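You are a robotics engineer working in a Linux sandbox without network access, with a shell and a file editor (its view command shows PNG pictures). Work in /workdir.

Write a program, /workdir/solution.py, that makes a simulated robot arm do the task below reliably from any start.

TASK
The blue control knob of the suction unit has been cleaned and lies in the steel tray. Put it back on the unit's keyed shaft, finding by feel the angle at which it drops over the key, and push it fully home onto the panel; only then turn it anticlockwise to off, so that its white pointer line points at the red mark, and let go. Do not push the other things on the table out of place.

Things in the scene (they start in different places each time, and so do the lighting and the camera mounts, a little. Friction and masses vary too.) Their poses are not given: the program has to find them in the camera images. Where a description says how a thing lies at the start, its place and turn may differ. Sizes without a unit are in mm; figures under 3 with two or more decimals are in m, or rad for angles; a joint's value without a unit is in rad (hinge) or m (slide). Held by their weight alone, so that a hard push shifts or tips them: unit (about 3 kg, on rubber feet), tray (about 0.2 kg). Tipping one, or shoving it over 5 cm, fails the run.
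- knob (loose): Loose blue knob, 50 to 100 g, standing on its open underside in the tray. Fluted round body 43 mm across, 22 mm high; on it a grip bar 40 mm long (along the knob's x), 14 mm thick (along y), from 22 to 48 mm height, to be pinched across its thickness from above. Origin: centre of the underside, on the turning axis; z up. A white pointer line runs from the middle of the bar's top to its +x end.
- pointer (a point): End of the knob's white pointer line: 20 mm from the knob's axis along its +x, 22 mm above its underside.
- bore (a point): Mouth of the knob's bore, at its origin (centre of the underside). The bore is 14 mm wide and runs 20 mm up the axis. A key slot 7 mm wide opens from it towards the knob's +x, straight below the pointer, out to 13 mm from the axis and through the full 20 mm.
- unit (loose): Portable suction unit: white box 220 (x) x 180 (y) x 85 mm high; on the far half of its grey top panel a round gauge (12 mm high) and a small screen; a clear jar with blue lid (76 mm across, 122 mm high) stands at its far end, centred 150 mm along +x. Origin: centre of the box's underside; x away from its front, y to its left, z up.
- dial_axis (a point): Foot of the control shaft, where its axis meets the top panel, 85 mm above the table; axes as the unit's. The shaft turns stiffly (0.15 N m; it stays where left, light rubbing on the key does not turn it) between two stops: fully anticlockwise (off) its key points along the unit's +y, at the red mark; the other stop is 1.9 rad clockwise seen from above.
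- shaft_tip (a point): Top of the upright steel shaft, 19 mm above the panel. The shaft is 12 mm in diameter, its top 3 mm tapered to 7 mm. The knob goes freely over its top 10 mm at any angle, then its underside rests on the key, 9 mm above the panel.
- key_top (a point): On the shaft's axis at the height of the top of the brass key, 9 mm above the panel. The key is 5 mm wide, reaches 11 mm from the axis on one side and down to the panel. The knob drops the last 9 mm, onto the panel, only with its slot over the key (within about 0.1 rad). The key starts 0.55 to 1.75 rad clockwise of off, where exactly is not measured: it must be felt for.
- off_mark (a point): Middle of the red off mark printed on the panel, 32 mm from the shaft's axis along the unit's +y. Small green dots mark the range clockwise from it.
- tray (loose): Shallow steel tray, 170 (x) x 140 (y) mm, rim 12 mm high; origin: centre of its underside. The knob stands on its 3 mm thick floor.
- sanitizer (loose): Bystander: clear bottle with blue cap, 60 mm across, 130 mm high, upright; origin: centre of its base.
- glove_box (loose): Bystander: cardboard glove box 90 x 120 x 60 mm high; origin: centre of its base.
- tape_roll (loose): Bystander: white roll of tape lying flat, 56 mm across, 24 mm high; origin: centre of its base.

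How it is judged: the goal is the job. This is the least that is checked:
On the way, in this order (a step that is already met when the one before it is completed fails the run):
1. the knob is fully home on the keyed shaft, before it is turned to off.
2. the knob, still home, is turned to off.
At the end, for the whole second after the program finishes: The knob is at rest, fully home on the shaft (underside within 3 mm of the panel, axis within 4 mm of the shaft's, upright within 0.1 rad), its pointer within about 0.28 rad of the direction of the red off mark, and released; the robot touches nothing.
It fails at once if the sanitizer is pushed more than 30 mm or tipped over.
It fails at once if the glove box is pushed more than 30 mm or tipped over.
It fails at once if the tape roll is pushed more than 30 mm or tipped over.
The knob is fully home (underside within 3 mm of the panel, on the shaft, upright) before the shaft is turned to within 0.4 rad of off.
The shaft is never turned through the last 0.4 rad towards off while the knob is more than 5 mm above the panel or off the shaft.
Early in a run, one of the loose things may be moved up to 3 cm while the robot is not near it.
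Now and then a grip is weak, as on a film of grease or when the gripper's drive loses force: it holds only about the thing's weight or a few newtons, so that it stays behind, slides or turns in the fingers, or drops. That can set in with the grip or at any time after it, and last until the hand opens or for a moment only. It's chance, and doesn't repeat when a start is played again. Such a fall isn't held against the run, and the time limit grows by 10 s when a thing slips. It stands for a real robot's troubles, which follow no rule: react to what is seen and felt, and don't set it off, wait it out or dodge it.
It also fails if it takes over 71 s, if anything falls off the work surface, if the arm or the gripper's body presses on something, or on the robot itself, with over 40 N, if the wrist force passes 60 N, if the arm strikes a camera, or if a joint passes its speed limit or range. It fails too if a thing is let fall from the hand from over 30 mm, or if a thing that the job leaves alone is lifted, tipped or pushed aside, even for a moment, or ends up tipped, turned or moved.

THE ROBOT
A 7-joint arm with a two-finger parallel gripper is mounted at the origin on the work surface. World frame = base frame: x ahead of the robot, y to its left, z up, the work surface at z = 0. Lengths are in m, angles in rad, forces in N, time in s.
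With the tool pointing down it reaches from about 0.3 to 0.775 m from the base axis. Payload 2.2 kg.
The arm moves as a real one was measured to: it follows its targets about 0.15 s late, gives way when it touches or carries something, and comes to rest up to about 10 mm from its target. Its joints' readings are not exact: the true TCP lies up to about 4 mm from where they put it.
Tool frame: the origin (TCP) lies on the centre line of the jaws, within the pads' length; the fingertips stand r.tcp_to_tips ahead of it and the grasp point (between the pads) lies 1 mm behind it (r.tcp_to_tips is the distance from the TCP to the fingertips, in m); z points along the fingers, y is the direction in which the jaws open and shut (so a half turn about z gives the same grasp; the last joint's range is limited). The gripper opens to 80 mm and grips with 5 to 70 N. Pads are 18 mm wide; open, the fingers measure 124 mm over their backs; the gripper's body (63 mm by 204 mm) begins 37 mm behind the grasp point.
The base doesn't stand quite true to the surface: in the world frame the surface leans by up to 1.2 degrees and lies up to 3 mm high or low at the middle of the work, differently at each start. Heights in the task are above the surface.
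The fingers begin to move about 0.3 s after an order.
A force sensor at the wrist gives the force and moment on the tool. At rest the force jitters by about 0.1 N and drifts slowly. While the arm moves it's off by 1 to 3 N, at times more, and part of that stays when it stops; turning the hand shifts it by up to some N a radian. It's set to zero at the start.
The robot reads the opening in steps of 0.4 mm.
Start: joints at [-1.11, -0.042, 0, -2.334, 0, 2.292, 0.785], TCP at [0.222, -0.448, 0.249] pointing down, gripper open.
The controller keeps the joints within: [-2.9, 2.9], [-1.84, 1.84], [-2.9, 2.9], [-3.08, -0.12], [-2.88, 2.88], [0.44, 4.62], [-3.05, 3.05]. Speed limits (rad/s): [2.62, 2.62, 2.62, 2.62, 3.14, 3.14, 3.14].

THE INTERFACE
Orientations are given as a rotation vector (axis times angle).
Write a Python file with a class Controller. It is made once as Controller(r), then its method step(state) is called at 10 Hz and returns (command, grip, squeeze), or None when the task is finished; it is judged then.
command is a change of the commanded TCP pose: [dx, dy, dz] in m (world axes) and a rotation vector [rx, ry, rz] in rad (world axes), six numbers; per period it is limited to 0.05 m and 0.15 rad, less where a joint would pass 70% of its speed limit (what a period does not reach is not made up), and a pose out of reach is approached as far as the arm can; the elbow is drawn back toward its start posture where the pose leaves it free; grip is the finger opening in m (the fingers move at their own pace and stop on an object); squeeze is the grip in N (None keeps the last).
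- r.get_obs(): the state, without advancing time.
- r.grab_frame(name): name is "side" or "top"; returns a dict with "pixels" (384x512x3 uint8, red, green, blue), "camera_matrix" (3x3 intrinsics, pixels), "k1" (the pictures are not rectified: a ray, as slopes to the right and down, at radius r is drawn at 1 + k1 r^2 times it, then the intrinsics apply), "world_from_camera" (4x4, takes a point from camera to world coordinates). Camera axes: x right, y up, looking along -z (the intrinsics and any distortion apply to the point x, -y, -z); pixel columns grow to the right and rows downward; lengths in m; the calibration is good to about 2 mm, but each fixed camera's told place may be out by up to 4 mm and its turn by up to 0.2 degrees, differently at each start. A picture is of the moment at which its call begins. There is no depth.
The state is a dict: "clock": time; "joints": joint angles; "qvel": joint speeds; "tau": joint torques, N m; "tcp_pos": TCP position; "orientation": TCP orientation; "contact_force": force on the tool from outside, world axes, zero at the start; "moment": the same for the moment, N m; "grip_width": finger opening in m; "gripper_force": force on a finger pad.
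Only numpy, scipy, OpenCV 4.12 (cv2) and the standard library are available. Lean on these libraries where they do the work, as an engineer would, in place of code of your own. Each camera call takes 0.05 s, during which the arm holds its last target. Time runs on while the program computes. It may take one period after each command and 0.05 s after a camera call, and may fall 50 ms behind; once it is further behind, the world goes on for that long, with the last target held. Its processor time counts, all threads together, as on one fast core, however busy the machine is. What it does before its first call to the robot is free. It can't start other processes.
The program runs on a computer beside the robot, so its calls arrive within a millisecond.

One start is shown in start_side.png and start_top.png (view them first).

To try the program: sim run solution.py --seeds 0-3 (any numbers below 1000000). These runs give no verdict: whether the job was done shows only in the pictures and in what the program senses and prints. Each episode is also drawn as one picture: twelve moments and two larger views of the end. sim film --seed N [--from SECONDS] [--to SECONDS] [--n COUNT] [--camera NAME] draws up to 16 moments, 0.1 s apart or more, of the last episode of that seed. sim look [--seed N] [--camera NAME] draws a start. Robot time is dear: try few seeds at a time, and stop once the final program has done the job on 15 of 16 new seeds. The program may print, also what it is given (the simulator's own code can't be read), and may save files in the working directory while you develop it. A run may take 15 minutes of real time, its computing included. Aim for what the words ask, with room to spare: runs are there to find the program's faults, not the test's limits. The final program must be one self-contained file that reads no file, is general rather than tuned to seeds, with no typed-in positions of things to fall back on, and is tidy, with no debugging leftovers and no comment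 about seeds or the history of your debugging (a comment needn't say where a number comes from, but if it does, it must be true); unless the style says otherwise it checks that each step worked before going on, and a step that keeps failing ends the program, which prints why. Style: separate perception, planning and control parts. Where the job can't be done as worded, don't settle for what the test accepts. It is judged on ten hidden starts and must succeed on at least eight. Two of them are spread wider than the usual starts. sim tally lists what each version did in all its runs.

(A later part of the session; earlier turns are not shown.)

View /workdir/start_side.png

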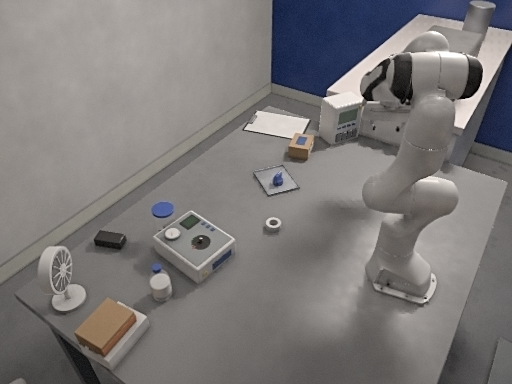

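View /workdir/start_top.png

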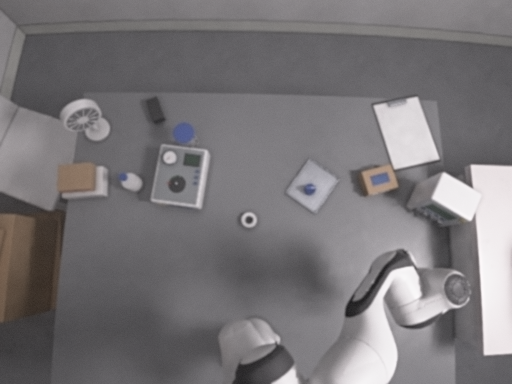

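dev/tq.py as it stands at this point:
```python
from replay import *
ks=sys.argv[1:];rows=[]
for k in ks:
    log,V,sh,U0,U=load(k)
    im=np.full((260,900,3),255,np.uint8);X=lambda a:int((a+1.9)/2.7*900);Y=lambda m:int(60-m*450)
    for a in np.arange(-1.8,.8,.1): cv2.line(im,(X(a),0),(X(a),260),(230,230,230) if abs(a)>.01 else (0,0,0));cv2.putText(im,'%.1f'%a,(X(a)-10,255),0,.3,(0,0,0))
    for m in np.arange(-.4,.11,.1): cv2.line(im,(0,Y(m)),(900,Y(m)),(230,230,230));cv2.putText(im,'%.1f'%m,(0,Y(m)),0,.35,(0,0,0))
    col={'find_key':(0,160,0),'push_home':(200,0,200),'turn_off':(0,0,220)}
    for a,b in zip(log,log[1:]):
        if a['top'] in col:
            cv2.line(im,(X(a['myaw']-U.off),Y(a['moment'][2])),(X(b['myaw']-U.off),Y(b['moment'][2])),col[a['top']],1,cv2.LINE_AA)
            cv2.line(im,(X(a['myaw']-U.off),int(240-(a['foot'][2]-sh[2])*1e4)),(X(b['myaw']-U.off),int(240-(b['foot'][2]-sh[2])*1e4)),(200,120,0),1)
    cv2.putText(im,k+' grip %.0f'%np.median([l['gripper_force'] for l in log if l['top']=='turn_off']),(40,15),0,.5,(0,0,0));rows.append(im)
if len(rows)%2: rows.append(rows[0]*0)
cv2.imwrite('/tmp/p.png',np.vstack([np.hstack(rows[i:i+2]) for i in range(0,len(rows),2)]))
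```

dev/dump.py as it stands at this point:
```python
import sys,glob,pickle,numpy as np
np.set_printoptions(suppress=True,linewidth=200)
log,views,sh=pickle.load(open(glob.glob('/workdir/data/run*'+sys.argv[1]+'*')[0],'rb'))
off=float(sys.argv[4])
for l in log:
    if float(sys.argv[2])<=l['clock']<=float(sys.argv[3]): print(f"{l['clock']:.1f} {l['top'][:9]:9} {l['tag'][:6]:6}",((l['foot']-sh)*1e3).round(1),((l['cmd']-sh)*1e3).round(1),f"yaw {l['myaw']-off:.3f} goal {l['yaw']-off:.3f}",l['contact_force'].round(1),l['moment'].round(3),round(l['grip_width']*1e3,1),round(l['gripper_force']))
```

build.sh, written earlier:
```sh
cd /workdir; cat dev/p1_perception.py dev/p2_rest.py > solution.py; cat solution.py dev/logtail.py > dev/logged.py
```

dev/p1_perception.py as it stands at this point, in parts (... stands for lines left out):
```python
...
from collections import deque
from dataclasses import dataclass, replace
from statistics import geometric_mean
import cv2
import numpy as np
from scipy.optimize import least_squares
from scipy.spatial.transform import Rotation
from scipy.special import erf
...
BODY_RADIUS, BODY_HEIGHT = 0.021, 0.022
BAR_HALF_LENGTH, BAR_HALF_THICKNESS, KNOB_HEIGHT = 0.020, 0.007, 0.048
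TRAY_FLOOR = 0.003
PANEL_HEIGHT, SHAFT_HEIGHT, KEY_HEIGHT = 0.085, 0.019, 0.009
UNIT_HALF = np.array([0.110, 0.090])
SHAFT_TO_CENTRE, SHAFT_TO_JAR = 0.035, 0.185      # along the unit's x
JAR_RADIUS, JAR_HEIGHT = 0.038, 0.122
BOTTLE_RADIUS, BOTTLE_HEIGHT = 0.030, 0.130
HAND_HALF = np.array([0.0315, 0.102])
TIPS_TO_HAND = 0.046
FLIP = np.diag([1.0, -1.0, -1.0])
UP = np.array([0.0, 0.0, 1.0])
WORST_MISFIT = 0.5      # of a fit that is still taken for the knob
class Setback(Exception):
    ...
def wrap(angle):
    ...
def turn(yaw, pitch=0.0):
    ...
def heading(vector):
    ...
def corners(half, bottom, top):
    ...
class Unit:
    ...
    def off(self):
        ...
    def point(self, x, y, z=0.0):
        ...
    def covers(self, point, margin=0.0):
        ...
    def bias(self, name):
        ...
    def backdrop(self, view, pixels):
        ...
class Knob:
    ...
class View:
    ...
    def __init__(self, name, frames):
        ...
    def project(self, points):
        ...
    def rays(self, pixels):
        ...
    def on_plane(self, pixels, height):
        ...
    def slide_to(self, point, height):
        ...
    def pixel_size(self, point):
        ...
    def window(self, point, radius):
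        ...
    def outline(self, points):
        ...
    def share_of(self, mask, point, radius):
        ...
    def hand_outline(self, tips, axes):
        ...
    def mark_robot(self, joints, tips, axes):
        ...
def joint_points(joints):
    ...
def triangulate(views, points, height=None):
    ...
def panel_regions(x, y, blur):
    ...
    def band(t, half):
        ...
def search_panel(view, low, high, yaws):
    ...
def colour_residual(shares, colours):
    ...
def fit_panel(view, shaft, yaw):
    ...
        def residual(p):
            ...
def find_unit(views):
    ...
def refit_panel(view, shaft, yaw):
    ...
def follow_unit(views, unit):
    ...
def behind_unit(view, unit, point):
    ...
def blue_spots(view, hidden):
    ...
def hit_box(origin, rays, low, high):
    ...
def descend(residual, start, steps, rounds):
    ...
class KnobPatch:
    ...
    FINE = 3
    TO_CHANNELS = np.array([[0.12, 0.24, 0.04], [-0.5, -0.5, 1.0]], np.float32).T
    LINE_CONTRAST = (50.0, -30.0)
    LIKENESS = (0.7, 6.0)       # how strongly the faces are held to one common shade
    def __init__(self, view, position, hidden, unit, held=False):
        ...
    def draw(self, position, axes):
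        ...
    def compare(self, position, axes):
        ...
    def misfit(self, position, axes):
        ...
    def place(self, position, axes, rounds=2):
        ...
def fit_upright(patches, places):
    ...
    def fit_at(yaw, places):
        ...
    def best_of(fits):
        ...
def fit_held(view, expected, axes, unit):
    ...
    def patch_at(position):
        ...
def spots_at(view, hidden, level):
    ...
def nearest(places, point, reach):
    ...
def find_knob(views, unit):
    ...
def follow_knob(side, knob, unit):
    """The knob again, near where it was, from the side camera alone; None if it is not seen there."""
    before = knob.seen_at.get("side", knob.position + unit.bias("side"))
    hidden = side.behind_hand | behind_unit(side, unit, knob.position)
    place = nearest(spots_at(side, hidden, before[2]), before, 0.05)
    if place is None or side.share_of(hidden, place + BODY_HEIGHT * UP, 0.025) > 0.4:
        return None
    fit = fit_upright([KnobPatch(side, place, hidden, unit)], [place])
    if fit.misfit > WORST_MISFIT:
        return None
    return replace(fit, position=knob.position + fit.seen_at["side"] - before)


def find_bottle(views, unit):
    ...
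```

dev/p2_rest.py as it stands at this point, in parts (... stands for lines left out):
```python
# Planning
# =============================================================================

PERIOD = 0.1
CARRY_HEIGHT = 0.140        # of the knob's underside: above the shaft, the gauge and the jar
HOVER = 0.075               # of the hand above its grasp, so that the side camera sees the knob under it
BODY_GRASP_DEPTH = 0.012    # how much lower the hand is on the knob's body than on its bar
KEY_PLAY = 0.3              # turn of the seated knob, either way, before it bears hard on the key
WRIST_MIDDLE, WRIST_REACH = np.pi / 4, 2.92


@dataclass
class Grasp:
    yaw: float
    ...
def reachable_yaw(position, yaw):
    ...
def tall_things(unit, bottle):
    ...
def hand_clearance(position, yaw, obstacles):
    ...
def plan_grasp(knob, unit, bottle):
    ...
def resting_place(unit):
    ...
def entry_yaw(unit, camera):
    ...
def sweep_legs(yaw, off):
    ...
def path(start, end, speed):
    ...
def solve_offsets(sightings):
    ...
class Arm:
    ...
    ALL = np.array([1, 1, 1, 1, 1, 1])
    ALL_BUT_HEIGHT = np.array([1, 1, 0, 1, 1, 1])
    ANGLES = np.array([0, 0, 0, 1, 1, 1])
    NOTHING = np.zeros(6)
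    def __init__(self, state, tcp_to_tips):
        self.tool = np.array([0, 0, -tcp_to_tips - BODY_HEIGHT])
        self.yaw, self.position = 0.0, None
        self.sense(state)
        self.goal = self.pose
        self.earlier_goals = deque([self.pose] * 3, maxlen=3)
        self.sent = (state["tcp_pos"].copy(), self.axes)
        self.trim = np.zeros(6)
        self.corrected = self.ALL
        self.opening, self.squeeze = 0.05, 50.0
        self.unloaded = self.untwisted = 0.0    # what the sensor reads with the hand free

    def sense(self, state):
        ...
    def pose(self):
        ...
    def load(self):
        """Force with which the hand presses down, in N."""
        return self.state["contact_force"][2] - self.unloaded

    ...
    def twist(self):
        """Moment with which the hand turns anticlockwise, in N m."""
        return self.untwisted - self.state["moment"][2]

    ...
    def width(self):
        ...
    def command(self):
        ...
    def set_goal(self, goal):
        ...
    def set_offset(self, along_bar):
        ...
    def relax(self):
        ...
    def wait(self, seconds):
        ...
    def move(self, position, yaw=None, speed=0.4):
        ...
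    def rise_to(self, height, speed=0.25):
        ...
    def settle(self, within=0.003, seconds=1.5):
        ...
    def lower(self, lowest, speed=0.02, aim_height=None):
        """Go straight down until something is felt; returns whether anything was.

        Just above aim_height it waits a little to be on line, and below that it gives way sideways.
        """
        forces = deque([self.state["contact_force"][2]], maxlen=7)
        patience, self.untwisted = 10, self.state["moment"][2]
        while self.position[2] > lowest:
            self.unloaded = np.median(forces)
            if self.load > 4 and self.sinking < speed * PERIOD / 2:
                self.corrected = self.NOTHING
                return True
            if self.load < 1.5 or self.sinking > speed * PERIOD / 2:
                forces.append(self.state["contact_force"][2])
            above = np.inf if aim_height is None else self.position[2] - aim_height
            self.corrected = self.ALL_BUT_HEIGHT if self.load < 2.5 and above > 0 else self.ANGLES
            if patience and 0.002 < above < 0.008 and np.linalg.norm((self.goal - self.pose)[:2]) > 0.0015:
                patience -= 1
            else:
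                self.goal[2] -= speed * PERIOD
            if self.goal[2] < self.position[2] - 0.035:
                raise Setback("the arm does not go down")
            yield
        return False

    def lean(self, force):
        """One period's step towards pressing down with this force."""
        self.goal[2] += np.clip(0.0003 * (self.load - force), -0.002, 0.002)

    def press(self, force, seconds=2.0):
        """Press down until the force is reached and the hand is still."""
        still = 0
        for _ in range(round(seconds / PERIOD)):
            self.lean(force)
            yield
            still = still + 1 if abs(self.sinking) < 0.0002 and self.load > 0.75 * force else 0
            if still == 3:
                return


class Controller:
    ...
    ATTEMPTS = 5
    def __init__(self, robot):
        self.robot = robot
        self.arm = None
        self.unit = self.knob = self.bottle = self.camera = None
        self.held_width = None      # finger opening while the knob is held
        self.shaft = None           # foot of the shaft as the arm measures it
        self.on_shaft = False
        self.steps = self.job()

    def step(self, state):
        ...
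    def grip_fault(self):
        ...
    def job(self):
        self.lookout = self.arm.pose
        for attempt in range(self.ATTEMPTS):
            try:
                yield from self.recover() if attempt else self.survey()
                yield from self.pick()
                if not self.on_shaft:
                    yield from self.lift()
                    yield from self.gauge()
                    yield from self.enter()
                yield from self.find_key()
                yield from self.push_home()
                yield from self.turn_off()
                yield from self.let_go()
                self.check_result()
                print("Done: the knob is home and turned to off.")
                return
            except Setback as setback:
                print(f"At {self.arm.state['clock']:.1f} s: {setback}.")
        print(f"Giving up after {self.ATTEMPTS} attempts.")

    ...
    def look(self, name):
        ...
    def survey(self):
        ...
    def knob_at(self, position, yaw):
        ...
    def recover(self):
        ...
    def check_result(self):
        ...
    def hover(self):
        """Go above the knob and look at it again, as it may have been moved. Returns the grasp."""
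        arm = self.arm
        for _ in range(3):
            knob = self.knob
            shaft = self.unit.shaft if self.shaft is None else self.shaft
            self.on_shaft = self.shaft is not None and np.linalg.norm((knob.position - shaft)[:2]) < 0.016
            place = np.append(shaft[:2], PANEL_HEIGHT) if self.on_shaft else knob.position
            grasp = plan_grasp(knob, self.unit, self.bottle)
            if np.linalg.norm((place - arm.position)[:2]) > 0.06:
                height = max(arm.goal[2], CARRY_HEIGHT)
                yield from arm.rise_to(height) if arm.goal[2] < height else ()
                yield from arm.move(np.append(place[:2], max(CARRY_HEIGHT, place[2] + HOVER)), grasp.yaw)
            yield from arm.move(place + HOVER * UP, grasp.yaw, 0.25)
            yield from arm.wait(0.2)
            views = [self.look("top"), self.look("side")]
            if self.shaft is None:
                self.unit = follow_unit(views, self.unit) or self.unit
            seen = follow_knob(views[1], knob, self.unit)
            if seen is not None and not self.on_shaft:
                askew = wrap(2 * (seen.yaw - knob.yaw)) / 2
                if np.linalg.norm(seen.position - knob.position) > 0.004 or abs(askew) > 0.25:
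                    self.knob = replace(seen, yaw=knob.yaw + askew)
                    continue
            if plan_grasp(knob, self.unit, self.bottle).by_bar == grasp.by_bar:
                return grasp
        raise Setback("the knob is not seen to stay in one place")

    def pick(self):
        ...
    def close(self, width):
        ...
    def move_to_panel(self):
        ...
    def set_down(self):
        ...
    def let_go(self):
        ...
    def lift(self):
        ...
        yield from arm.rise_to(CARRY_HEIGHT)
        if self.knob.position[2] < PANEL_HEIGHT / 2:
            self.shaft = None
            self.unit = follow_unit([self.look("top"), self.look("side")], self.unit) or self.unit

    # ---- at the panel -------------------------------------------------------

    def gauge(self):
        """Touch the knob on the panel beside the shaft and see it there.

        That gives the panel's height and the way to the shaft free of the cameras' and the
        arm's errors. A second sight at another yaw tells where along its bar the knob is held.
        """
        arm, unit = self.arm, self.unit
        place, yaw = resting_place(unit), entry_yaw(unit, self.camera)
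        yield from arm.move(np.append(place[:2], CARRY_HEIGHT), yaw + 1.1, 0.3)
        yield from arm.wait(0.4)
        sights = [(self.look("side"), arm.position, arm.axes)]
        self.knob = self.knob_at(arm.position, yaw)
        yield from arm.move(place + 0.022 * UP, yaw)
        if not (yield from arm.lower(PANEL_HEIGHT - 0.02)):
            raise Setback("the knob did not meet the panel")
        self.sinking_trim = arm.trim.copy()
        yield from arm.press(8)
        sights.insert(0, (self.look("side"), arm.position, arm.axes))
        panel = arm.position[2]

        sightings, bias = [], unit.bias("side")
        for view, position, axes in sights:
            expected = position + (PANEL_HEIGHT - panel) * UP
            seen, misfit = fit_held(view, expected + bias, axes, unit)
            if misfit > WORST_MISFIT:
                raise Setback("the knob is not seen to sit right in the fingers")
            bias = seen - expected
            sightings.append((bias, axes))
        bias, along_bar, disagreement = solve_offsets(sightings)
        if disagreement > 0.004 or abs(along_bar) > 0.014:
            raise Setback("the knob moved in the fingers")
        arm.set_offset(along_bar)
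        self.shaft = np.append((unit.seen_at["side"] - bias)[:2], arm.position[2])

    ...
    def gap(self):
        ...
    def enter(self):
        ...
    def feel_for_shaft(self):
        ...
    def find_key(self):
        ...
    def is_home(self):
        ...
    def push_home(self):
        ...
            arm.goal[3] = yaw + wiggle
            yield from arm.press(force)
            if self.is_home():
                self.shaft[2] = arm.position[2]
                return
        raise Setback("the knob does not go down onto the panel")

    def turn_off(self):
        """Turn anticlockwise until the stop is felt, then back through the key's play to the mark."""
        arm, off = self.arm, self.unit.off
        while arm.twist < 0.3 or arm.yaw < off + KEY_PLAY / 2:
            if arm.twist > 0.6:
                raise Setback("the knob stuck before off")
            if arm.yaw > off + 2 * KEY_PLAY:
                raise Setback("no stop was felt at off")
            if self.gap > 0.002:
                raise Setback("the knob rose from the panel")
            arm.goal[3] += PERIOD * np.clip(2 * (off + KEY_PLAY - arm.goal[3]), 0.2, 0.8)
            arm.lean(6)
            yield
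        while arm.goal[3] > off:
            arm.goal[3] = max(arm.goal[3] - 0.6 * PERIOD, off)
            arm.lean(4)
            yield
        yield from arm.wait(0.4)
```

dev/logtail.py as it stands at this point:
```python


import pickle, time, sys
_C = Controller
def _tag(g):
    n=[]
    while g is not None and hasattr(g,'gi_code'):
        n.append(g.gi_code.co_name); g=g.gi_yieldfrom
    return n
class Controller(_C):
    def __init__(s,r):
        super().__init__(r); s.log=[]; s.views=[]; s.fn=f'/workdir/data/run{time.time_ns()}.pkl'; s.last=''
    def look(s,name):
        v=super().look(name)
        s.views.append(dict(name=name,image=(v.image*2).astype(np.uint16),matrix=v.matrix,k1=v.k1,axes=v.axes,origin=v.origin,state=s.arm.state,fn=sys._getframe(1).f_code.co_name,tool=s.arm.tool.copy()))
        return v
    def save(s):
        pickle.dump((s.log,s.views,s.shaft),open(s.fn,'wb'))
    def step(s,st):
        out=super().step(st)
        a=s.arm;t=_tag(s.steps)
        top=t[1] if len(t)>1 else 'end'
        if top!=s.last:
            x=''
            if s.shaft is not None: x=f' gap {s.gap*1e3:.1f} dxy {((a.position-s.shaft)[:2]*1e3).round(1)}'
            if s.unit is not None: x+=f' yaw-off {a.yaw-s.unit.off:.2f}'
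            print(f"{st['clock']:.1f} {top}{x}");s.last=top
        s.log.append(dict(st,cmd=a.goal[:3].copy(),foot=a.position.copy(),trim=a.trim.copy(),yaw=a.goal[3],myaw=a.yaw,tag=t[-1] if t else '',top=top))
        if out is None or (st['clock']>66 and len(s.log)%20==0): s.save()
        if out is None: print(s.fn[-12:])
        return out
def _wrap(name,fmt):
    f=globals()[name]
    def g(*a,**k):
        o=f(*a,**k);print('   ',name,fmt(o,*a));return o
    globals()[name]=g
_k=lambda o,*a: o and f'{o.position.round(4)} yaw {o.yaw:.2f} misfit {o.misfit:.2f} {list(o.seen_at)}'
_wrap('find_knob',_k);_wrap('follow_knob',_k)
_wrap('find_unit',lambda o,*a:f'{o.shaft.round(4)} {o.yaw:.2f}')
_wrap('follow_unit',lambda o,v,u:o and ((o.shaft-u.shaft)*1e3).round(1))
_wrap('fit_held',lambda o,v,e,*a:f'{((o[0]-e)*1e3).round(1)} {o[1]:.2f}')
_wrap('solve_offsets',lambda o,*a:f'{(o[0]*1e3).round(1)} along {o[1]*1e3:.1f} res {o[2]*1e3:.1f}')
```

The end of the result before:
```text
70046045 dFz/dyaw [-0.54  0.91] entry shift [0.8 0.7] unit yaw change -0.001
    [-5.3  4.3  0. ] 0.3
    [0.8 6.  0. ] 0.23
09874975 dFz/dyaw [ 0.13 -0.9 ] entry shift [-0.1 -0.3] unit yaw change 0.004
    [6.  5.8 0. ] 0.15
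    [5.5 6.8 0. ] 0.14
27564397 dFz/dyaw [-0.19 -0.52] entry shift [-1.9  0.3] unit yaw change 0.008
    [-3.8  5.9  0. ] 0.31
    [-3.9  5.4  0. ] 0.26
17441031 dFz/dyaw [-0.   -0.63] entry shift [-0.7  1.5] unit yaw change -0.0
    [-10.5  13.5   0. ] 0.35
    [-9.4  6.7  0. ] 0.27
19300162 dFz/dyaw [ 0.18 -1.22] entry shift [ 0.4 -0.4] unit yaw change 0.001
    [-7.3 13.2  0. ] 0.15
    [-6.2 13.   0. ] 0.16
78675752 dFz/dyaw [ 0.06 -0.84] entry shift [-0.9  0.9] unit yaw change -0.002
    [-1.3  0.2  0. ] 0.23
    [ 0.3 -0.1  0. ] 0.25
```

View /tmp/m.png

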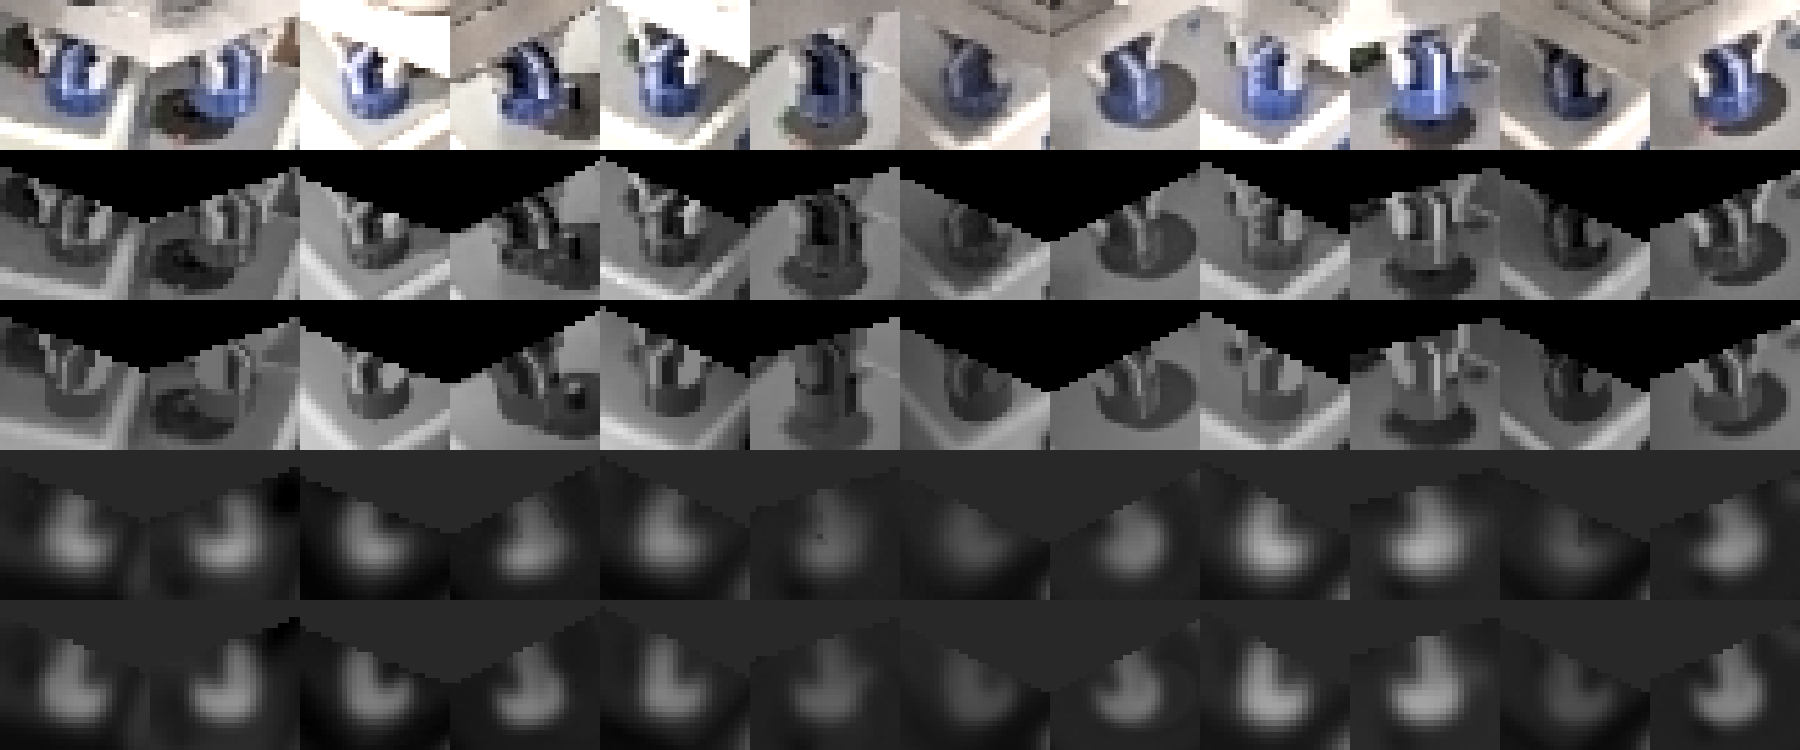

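```bash
cd /workdir; python3 - <<'E'
s=open('dev/p1_perception.py').read()
s=s.replace('''    fit = fit_upright([KnobPatch(side, place, hidden, unit)], [place])
    if fit.misfit > WORST_MISFIT:
        return None
    return replace(fit, position=knob.position + fit.seen_at["side"] - before)''','''    patch = KnobPatch(side, place, hidden, unit)
    fit = fit_upright([patch], [place])
    if fit.misfit > WORST_MISFIT:
        return None
    unturned = patch.place(fit.seen_at["side"], turn(knob.yaw), 3)
    if patch.misfit(unturned, turn(knob.yaw)) < 1.2 * fit.misfit:      # one view alone can mistake the turn
        fit = replace(fit, yaw=knob.yaw, seen_at={"side": unturned})
    return replace(fit, position=knob.position + fit.seen_at["side"] - before)''')
open('dev/p1_perception.py','w').write(s)

s=open('dev/p2_rest.py').read()
i=s.index("    def gauge(self):");j=s.index("    def turn_off(self):")
s=s[:i]+'''    def touch_panel(self):
        """Carry the knob to the unit and touch it on the panel beside the shaft, to learn the panel's height."""
        arm = self.arm
        place, yaw = resting_place(self.unit), entry_yaw(self.unit, self.camera) + SIGHTING_TURN
        yield from arm.move(np.append(place[:2], CARRY_HEIGHT), yaw, 0.3)
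        self.knob = self.knob_at(place, yaw)
        yield from arm.move(place + 0.025 * UP)
        if not (yield from arm.lower(PANEL_HEIGHT - 0.02)):
            raise Setback("the knob did not meet the panel")
        self.sinking_trim = arm.trim.copy()
        yield from arm.press(8)
        self.panel = arm.position[2]

    @property
    def gap(self):
        """Height of the knob's underside above the panel."""
        return self.arm.position[2] - self.panel

    def sight(self, bias):
        """How far from where the arm puts it the side camera sees the held knob, and the hand's axes."""
        arm = self.arm
        view = self.look("side")
        expected = np.append(arm.position[:2], PANEL_HEIGHT + self.gap)
        seen, misfit = fit_held(view, expected + bias, arm.axes, self.unit)
        if misfit > WORST_MISFIT:
            raise Setback("the knob is not seen to sit right in the fingers")
        return seen - expected, arm.axes

    def aim(self):
        """Bring the knob above the shaft, seeing both with one camera so that its errors cancel.

        Two sights at different yaws also tell where along its bar the knob is held.
        """
        arm, dial = self.arm, self.unit.seen_at["side"]
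        height = self.panel + SHAFT_HEIGHT + 0.016
        arm.relax()
        yield from arm.rise_to(height, 0.15)
        yield from arm.wait(0.4)
        first = self.sight(self.unit.bias("side"))
        yield from arm.move(np.append((dial - first[0])[:2], height), entry_yaw(self.unit, self.camera))
        yield from arm.wait(0.4)
        bias, along_bar, disagreement = solve_offsets([first, self.sight(first[0])])
        if disagreement > 0.005 or abs(along_bar) > 0.014:
            raise Setback("the knob moved in the fingers")
        arm.set_offset(along_bar)
        self.shaft = np.append((dial - bias)[:2], self.panel)
        self.knob = self.knob_at(self.shaft, arm.yaw)
        yield from arm.move(np.append(self.shaft[:2], height))

    def enter(self):
        """Lower the knob over the shaft until it rests on the key."""
        arm = self.arm
        arm.trim = self.sinking_trim.copy()
        yield from arm.lower(self.panel - 0.004, 0.012, self.panel + SHAFT_HEIGHT)
        if self.gap > KEY_HEIGHT + 0.003:
            yield from arm.press(8)
        if self.gap > KEY_HEIGHT + 0.003:
            yield from self.feel_for_shaft()
        if abs(self.gap - KEY_HEIGHT) > 0.003:
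            raise Setback("the knob did not go over the shaft")
        self.on_shaft = True
        self.shaft[:2] = arm.position[:2]

    def feel_for_shaft(self):
        """Slide the knob over the shaft's tip in a widening spiral until it sinks."""
        arm = self.arm
        centre, level = arm.goal[:2].copy(), self.gap
        for count in range(70):
            if self.gap < level - 0.002:
                break
            arm.goal[:2] = centre + (0.003 + 0.00016 * count) * turn(0.36 * count)[:2, 0]
            arm.lean(5)
            yield
        arm.goal[:2] = arm.position[:2]
        yield from arm.press(6)

    def find_key(self):
        """Turn the knob under a light load until it drops freely over the key.

        Under a heavy load the key can jam into the knob beside the slot, so it is never forced.
        """
        arm = self.arm
        self.resting_gap = self.gap
        if self.gap < 0.002:
            return
        for end, speed in sweep_legs(arm.yaw, self.unit.off):
            direction = np.sign(end - arm.goal[3])
            while (end - arm.goal[3]) * direction > 0:
                bearing = np.clip(arm.load / LIGHT_LOAD * 1.5 - 0.3, 0.15, 1)
                arm.goal[3] += direction * speed * bearing * PERIOD
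                arm.lean(LIGHT_LOAD)
                arm.give_way()
                yield
                if self.gap < max(self.resting_gap - KEY_HEIGHT, 0) + 0.002:
                    arm.goal[3] = arm.yaw
                    return
        raise Setback("the knob did not drop over the key")

    def push_home(self):
        """Press until the knob is at the panel's level, or has come down by the key's height."""
        yield from self.arm.press(14)
        if self.gap > max(0.001, min(self.resting_gap - KEY_HEIGHT + 0.001, 0.003)):
            raise Setback("the knob does not go down onto the panel")
        self.panel = self.arm.position[2]

'''+s[j:]
s=s.replace('''            arm.lean(6)
            yield
''','''            arm.lean(6)
            arm.give_way()
            yield
''')
s=s.replace('''            arm.lean(4)
            yield
        yield from arm.wait(0.4)
''','''            arm.lean(4)
            arm.give_way()
            yield
        yield from arm.wait(0.5)
        self.knob = self.knob_at(self.shaft, off)
''')
s=s.replace("yield from self.gauge()\n","yield from self.touch_panel()\n                    yield from self.aim()\n")
s=s.replace("        self.on_shaft = False\n","        self.panel = None           # height of the panel, likewise\n        self.on_shaft = False\n")
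s=s.replace("KEY_PLAY = 0.3 ","SIGHTING_TURN = 1.1         # between the two sights of the held knob\nLIGHT_LOAD = 3.5            # N on the key while the slot is felt for\nKEY_PLAY = 0.3 ")
s=s.replace('''    def press(self''','''    def give_way(self):
        """One period's step towards being free of sideways force."""
        self.goal[:2] += np.clip(0.00008 * (self.state["contact_force"] - self.free_force)[:2], -0.001, 0.001)

    def press(self''')
s=s.replace('''        return self.state["contact_force"][2] - self.unloaded''','''        return self.state["contact_force"][2] - self.free_force[2]''')
s=s.replace("self.unloaded = self.untwisted = 0.0    # what the sensor reads with the hand free","self.free_force, self.free_moment = np.zeros(3), 0.0    # what the sensor reads with the hand free")
s=s.replace("return self.untwisted - self","return self.free_moment - self")
s=s.replace("patience, self.untwisted = 10","patience, self.free_moment = 10")
s=s.replace('forces = deque([self.state["contact_force"][2]], maxlen=7)','forces = deque([self.state["contact_force"]], maxlen=9)')
s=s.replace("self.unloaded = np.median(forces)","self.free_force = np.median(forces, axis=0)")
s=s.replace('forces.append(self.state["contact_force"][2])','forces.append(self.state["contact_force"])')
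s=s.replace('''                askew = wrap(2 * (seen.yaw - knob.yaw)) / 2
                if np.linalg.norm(seen.position - knob.position) > 0.004 or abs(askew) > 0.25:
                    self.knob = replace(seen, yaw=knob.yaw + askew)
                    continue''','''                if np.linalg.norm(seen.position - knob.position) > 0.006:
                    self.knob = replace(seen, yaw=knob.yaw + wrap(2 * (seen.yaw - knob.yaw)) / 2)
                    continue''')
open('dev/p2_rest.py','w').write(s)
E
sed -i "s/if s.shaft is not None: x=/if s.shaft is not None and s.panel: x=/" dev/logtail.py
sh dev/build.sh; sim run dev/logged.py --seeds 4-6 | tee /tmp/o.txt;  python3 dev/tq.py $(grep -o '[0-9]*\.pkl' /tmp/o.txt | cut -d. -f1)
```

View /tmp/p.png

```text
seed 4: ran (32.69 s, 0.99 s of it while the program computed)
  peaks (forces smoothed over 0.04 s; joint_speed as a share of its limit): {'wrist_N': 14.23, 'joint_speed': 0.37}
  printed:
        find_unit [0.5435 0.3089 0.085 ] -0.25
        find_knob [ 0.5513 -0.256   0.003 ] yaw -0.46 misfit 0.09 ['top', 'side']
    0.0 survey yaw-off -2.43
    0.8 pick yaw-off -2.43
        follow_unit [0. 0. 0.]
        follow_knob [ 0.552  -0.2571  0.003 ] yaw -0.46 misfit 0.11 ['side']
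    6.7 lift yaw-off -1.79
        follow_unit [17.8 -8.4  0. ]
    7.7 touch_panel yaw-off -1.79
    13.2 aim yaw-off 1.46
        fit_held [-8.   3.3  0. ] 0.19
        fit_held [1.1 2.2 0. ] 0.20
        solve_offsets [-8.5  7.1  0. ] along 2.0 res 0.8
    16.7 enter gap 34.7 dxy [0.4 0.9] yaw-off 0.33
    19.2 find_key gap 10.2 dxy [0. 0.] yaw-off 0.37
    24.0 push_home gap 3.1 dxy [-5.9  1.1] yaw-off -1.35
    24.7 turn_off gap 0.0 dxy [-5.4  1.2] yaw-off -1.35
    29.4 let_go gap 0.2 dxy [-0.2  0.1] yaw-off 0.02
        follow_knob [0.5661 0.2991 0.085 ] yaw 1.32 misfit 0.11 ['side']
    Done: the knob is home and turned to off.
    31.1 end gap 76.1 dxy [ 1.4 -2.3] yaw-off 0.01
    88100318.pkl
seed 5: ran (34.36 s, 1.06 s of it while the program computed)
  peaks (forces smoothed over 0.04 s; joint_speed as a share of its limit): {'wrist_N': 18.12, 'joint_speed': 0.4}
  printed:
        find_unit [ 0.6079 -0.2404  0.085 ] -0.13
        find_knob [0.6082 0.1643 0.003 ] yaw 2.50 misfit 0.08 ['top', 'side']
    0.0 survey yaw-off -2.55
    1.0 pick yaw-off -2.55
        follow_unit [-26.   11.4   0. ]
        follow_knob [0.6084 0.1642 0.003 ] yaw 2.50 misfit 0.08 ['side']
    8.7 lift yaw-off 1.06
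        follow_unit [0. 0. 0.]
    9.7 touch_panel yaw-off 1.06
    14.5 aim yaw-off 1.10
        fit_held [-2.8  4.3  0. ] 0.30
        fit_held [-2.9 -0.1  0. ] 0.23
        solve_offsets [-8.1 14.9  0. ] along -2.4 res 0.9
    17.9 enter gap 34.8 dxy [-0.5  0.6] yaw-off -0.03
    20.7 find_key gap 9.1 dxy [0. 0.] yaw-off -0.00
    25.3 push_home gap 1.7 dxy [-2.1  1.8] yaw-off -1.70
    26.2 turn_off gap 0.0 dxy [-2.   1.7] yaw-off -1.71
    31.1 let_go gap 0.3 dxy [-0.8  1.9] yaw-off 0.01
        follow_knob [ 0.5841 -0.2353  0.085 ] yaw 1.44 misfit 0.05 ['side']
    Done: the knob is home and turned to off.
    32.8 end gap 75.5 dxy [2.  4.5] yaw-off 0.00
    85759321.pkl
seed 6: ran (35.96 s, 1.26 s of it while the program computed)
  peaks (forces smoothed over 0.04 s; joint_speed as a share of its limit): {'wrist_N': 15.08, 'joint_speed': 0.38}
  printed:
        find_unit [0.5519 0.2788 0.085 ] -0.07
        find_knob [ 0.6158 -0.1817  0.003 ] yaw -2.82 misfit 0.07 ['top', 'side']
    0.0 survey yaw-off -2.61
    1.0 pick yaw-off -2.61
        follow_unit [23.4 -2.4  0. ]
        follow_knob [ 0.6143 -0.1795  0.003 ] yaw -2.82 misfit 0.06 ['side']
    9.4 lift yaw-off 1.91
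        follow_unit [0. 0. 0.]
    10.4 touch_panel yaw-off 1.91
    15.1 aim yaw-off 1.28
        fit_held [-4.1  1.5  0. ] 0.23
        fit_held [0. 0. 0.] 0.15
        solve_offsets [-0.7  1.2  0. ] along 0.0 res 0.0
    18.5 enter gap 34.0 dxy [1.2 0.5] yaw-off 0.15
    21.3 find_key gap 9.3 dxy [0. 0.] yaw-off 0.19
    26.0 push_home gap 1.8 dxy [-1.7  0.8] yaw-off -1.73
    26.9 turn_off gap 0.0 dxy [-0.7  2. ] yaw-off -1.73
    32.5 let_go gap 0.2 dxy [0.4 2.3] yaw-off 0.03
        follow_knob [0.5776 0.277  0.085 ] yaw 1.50 misfit 0.09 ['side']
    Done: the knob is home and turned to off.
    34.2 end gap 75.9 dxy [3.6 2.1] yaw-off 0.04
    85687399.pkl
seed 4 drawn, picture: /workdir/pics/film_25_4.png
seed 5 drawn, picture: /workdir/pics/film_25_5.png
seed 6 drawn, picture: /workdir/pics/film_25_6.png
3 run
```

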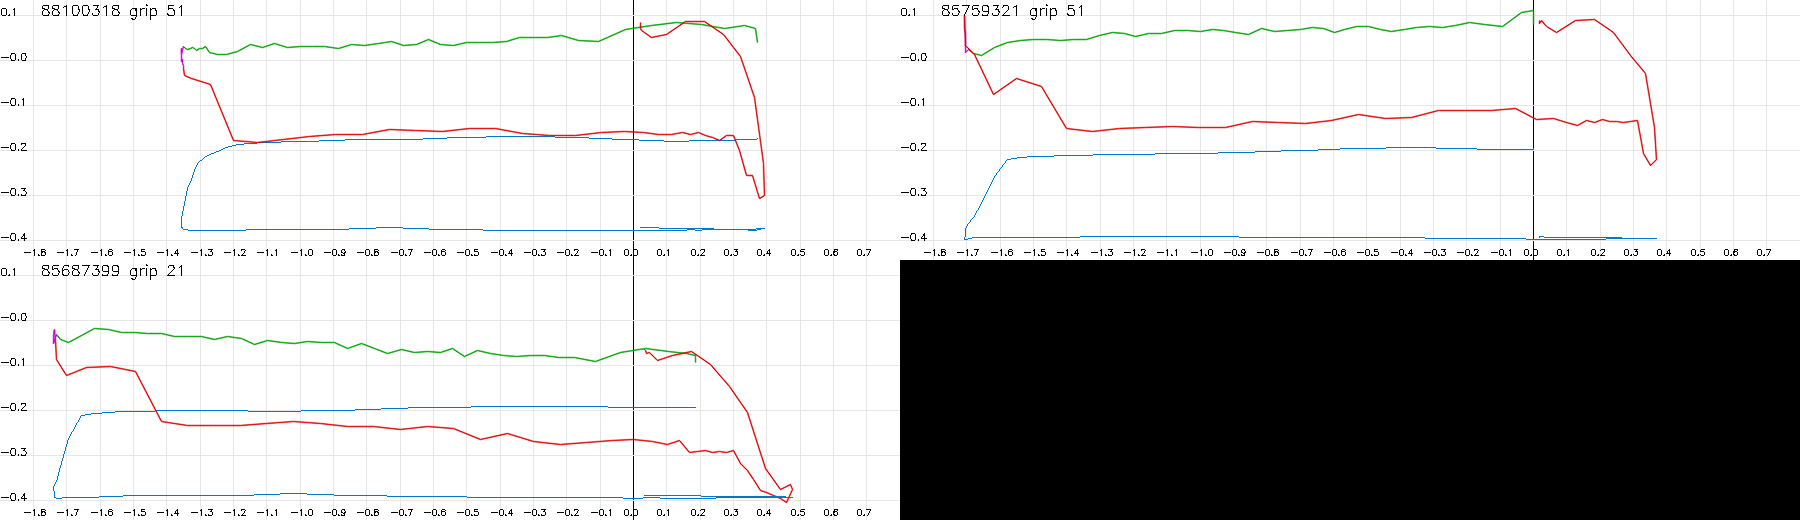

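```bash
cd /workdir; python3 dev/dump.py 88100318 17.5 29.5 1.32 | awk 'NR%3==0' | cut -c1-150; python3 dev/plot.py 85687399
```

View /tmp/p.png

```text
17.8 enter     lower  [ 0.5  0.7 24.1] [ 1.   0.3 20.6] yaw 0.367 goal 0.363 [ 2.3  1.1 -0.6] [-0.018 -0.019  0.024] 13.6 50
18.1 enter     lower  [ 0.8  0.2 20.5] [ 1.   0.3 17. ] yaw 0.370 goal 0.363 [ 2.3  0.6 -0.5] [-0.026 -0.015  0.024] 13.6 50
18.4 enter     lower  [ 0.6  0.1 17.3] [ 1.   0.3 13.4] yaw 0.373 goal 0.363 [1.  0.3 0.5] [-0.075  0.245  0.032] 13.6 50
18.7 enter     lower  [-0.   0.  13.4] [1.  0.3 9.8] yaw 0.376 goal 0.363 [ 0.5  1.  -0.2] [-0.041  0.231  0.031] 13.6 50
19.0 enter     lower  [ 0.  -0.  10.3] [1.  0.3 6.2] yaw 0.376 goal 0.363 [-0.3 -0.1  2.6] [-0.192  0.533  0.033] 13.6 50
19.3 find_key  find_k [ 0.   0.  10.1] [0.8 0.2 5.7] yaw 0.369 goal 0.203 [-0.7 -0.3  4.7] [-0.198  0.685  0.071] 13.6 50
19.6 find_key  find_k [-0.1  0.4  9.9] [-0.3 -0.   9.1] yaw 0.205 goal -0.037 [-4.5 -1.7  8.4] [-0.462  1.471  0.079] 13.6 50
19.9 find_key  find_k [-0.4  0.2 10.1] [-1.7 -0.6 12.7] yaw -0.024 goal -0.237 [-3.8 -1.2  5.8] [-0.292  1.437  0.068] 13.6 50
20.2 find_key  find_k [-0.9  0.1 10.3] [-2.7 -0.9 13.8] yaw -0.213 goal -0.357 [-3.2 -0.2  3.7] [-0.134  1.21   0.054] 13.6 50
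20.5 find_key  find_k [-1.2  0.  10.3] [-3.5 -1.2 13.8] yaw -0.340 goal -0.477 [-3.1 -0.3  2.9] [-0.01   1.034  0.049] 13.6 50
20.8 find_key  find_k [-1.5  0.  10.3] [-4.3 -1.4 13.4] yaw -0.460 goal -0.595 [-2.7  0.2  2.7] [0.066 0.903 0.039] 13.6 50
21.1 find_key  find_k [-1.9  0.1 10.2] [-4.9 -1.5 12.8] yaw -0.577 goal -0.704 [-1.6  0.4  2.3] [0.125 0.781 0.035] 13.6 50
21.4 find_key  find_k [-2.1  0.2 10. ] [-5.5 -1.5 12.7] yaw -0.687 goal -0.820 [-1.6  0.6  3.1] [0.167 0.71  0.033] 13.6 50
21.7 find_key  find_k [-2.4  0.3 10. ] [-6.1 -1.5 12.7] yaw -0.804 goal -0.940 [-1.3  0.3  2.7] [0.172 0.628 0.032] 13.6 50
22.0 find_key  find_k [-2.6  0.4  9.9] [-6.6 -1.5 12.4] yaw -0.924 goal -1.053 [-1.2  0.8  3.2] [0.235 0.571 0.03 ] 13.6 50
22.3 find_key  find_k [-2.8  0.6  9.8] [-6.9 -1.6 11.8] yaw -1.037 goal -1.162 [-0.5  0.   2.2] [0.257 0.539 0.027] 13.6 50
22.6 find_key  find_k [-2.9  0.7  9.6] [-7.2 -1.5 11.3] yaw -1.148 goal -1.265 [-0.5  0.8  1.6] [0.315 0.465 0.033] 13.6 50
22.9 find_key  find_k [-3.2  0.7  8.8] [-7.4 -1.4  9.6] yaw -1.247 goal -1.311 [0.8 1.  0.5] [0.564 0.148 0.011] 13.6 50
23.2 find_key  find_k [-3.2  0.8  8.1] [-7.5 -0.9  7. ] yaw -1.293 goal -1.329 [0.8 3.  0. ] [0.772 0.088 0.026] 13.6 50
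23.5 find_key  find_k [-3.9  0.9  6.9] [-7.3 -0.6  4.2] yaw -1.315 goal -1.347 [ 1.4  2.  -0.3] [ 0.595 -0.05   0.025] 13.6 50
23.8 find_key  find_k [-5.5  1.   5.1] [-7.2 -0.4  1.2] yaw -1.335 goal -1.365 [ 1.3  1.1 -0. ] [ 0.471 -0.027  0.023] 13.6 50
24.1 push_home press  [-5.9  1.2  2.1] [-7.2 -0.3 -3.7] yaw -1.355 goal -1.348 [1.5 1.3 0.4] [ 0.396 -0.049  0.015] 13.6 50
24.4 push_home press  [-5.7  1.2  1.2] [-7.2 -0.3 -9.1] yaw -1.352 goal -1.348 [-1.5 -0.5  8.5] [-0.033  0.421  0.001] 13.6 50
24.7 turn_off  turn_o [-5.4  1.2  1. ] [-7.5 -0.4 -8.7] yaw -1.348 goal -1.268 [-2.4 -0.6 12.8] [-0.196  0.589 -0.018] 13.6 51
25.0 turn_off  turn_o [-4.1  0.7  1. ] [-8.  -0.9 -3. ] yaw -1.267 goal -1.028 [-1.1 -1.5 11.4] [-0.041  0.354 -0.055] 13.6 51
25.3 turn_off  turn_o [-3.4  0.2  1.1] [-8.1 -1.2 -0.7] yaw -1.049 goal -0.788 [1.3 0.4 7. ] [-0.051 -0.002 -0.177] 13.6 51
25.6 turn_off  turn_o [-2.9 -0.3  1.1] [-7.9 -1.3 -1.6] yaw -0.811 goal -0.548 [3.3 0.6 2.6] [ 0.083 -0.342 -0.166] 13.6 50
25.9 turn_off  turn_o [-2.4 -0.7  1.1] [-7.1 -1.4 -5.6] yaw -0.571 goal -0.308 [4.6 0.  3. ] [ 0.166 -0.523 -0.158] 13.6 50
26.2 turn_off  turn_o [-1.8 -0.9  1. ] [-6.4 -1.4 -6.8] yaw -0.331 goal -0.068 [4.3 1.2 4. ] [ 0.195 -0.519 -0.162] 13.6 51
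26.5 turn_off  turn_o [-1.1 -0.9  0.9] [-5.8 -1.1 -7.8] yaw -0.095 goal 0.112 [3.4 1.9 5. ] [ 0.264 -0.611 -0.161] 13.6 51
26.8 turn_off  turn_o [-0.6 -0.8  1. ] [-4.6 -0.9 -7.7] yaw 0.078 goal 0.204 [5.2 1.8 5.6] [ 0.224 -0.576 -0.165] 13.6 51
27.1 turn_off  turn_o [-0.3 -0.6  1. ] [-3.8 -0.7 -7.3] yaw 0.174 goal 0.264 [4.2 1.1 5.7] [ 0.061 -0.437 -0.166] 13.6 51
27.4 turn_off  turn_o [-0.1 -0.5  1. ] [-3.1 -0.5 -7.2] yaw 0.239 goal 0.324 [4.  0.8 5.4] [-0.061 -0.324 -0.172] 13.6 51
27.7 turn_off  turn_o [ 0.1 -0.4  1. ] [-2.4 -0.6 -6.9] yaw 0.301 goal 0.384 [3.  0.3 6. ] [-0.089 -0.2   -0.168] 13.6 51
28.0 turn_off  turn_o [ 0.3 -0.3  1.1] [-2.  -0.5 -6.8] yaw 0.360 goal 0.444 [1.8 1.4 5.5] [ 0.152 -0.093 -0.257] 13.6 51
28.3 turn_off  turn_o [ 0.5 -0.3  1.1] [-1.8 -0.2 -4.9] yaw 0.393 goal 0.264 [1.1 1.9 6. ] [ 0.29   0.203 -0.229] 13.6 51
28.6 turn_off  turn_o [ 0.3 -0.4  1.1] [-3.1 -0.6  1.1] yaw 0.271 goal 0.084 [-5.  -0.7 10. ] [-0.648  1.684  0.057] 13.6 51
28.9 turn_off  wait   [-0.1  0.1  1.2] [-3.9 -1.   3.6] yaw 0.100 goal 0.001 [-4.  -0.4  5.4] [-0.465  1.448  0.058] 13.6 51
29.2 turn_off  wait   [-0.2  0.1  1.2] [-3.9 -1.   3.6] yaw 0.027 goal 0.001 [-4.2 -1.1  5.1] [-0.411  1.457  0.067] 13.6 51
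29.5 let_go    wait   [-0.2  0.1  1.2] [-0.2  0.1  1.2] yaw 0.022 goal 0.022 [-4.2 -0.7  4.8] [-0.399  1.476  0.079] 13.6 51
```

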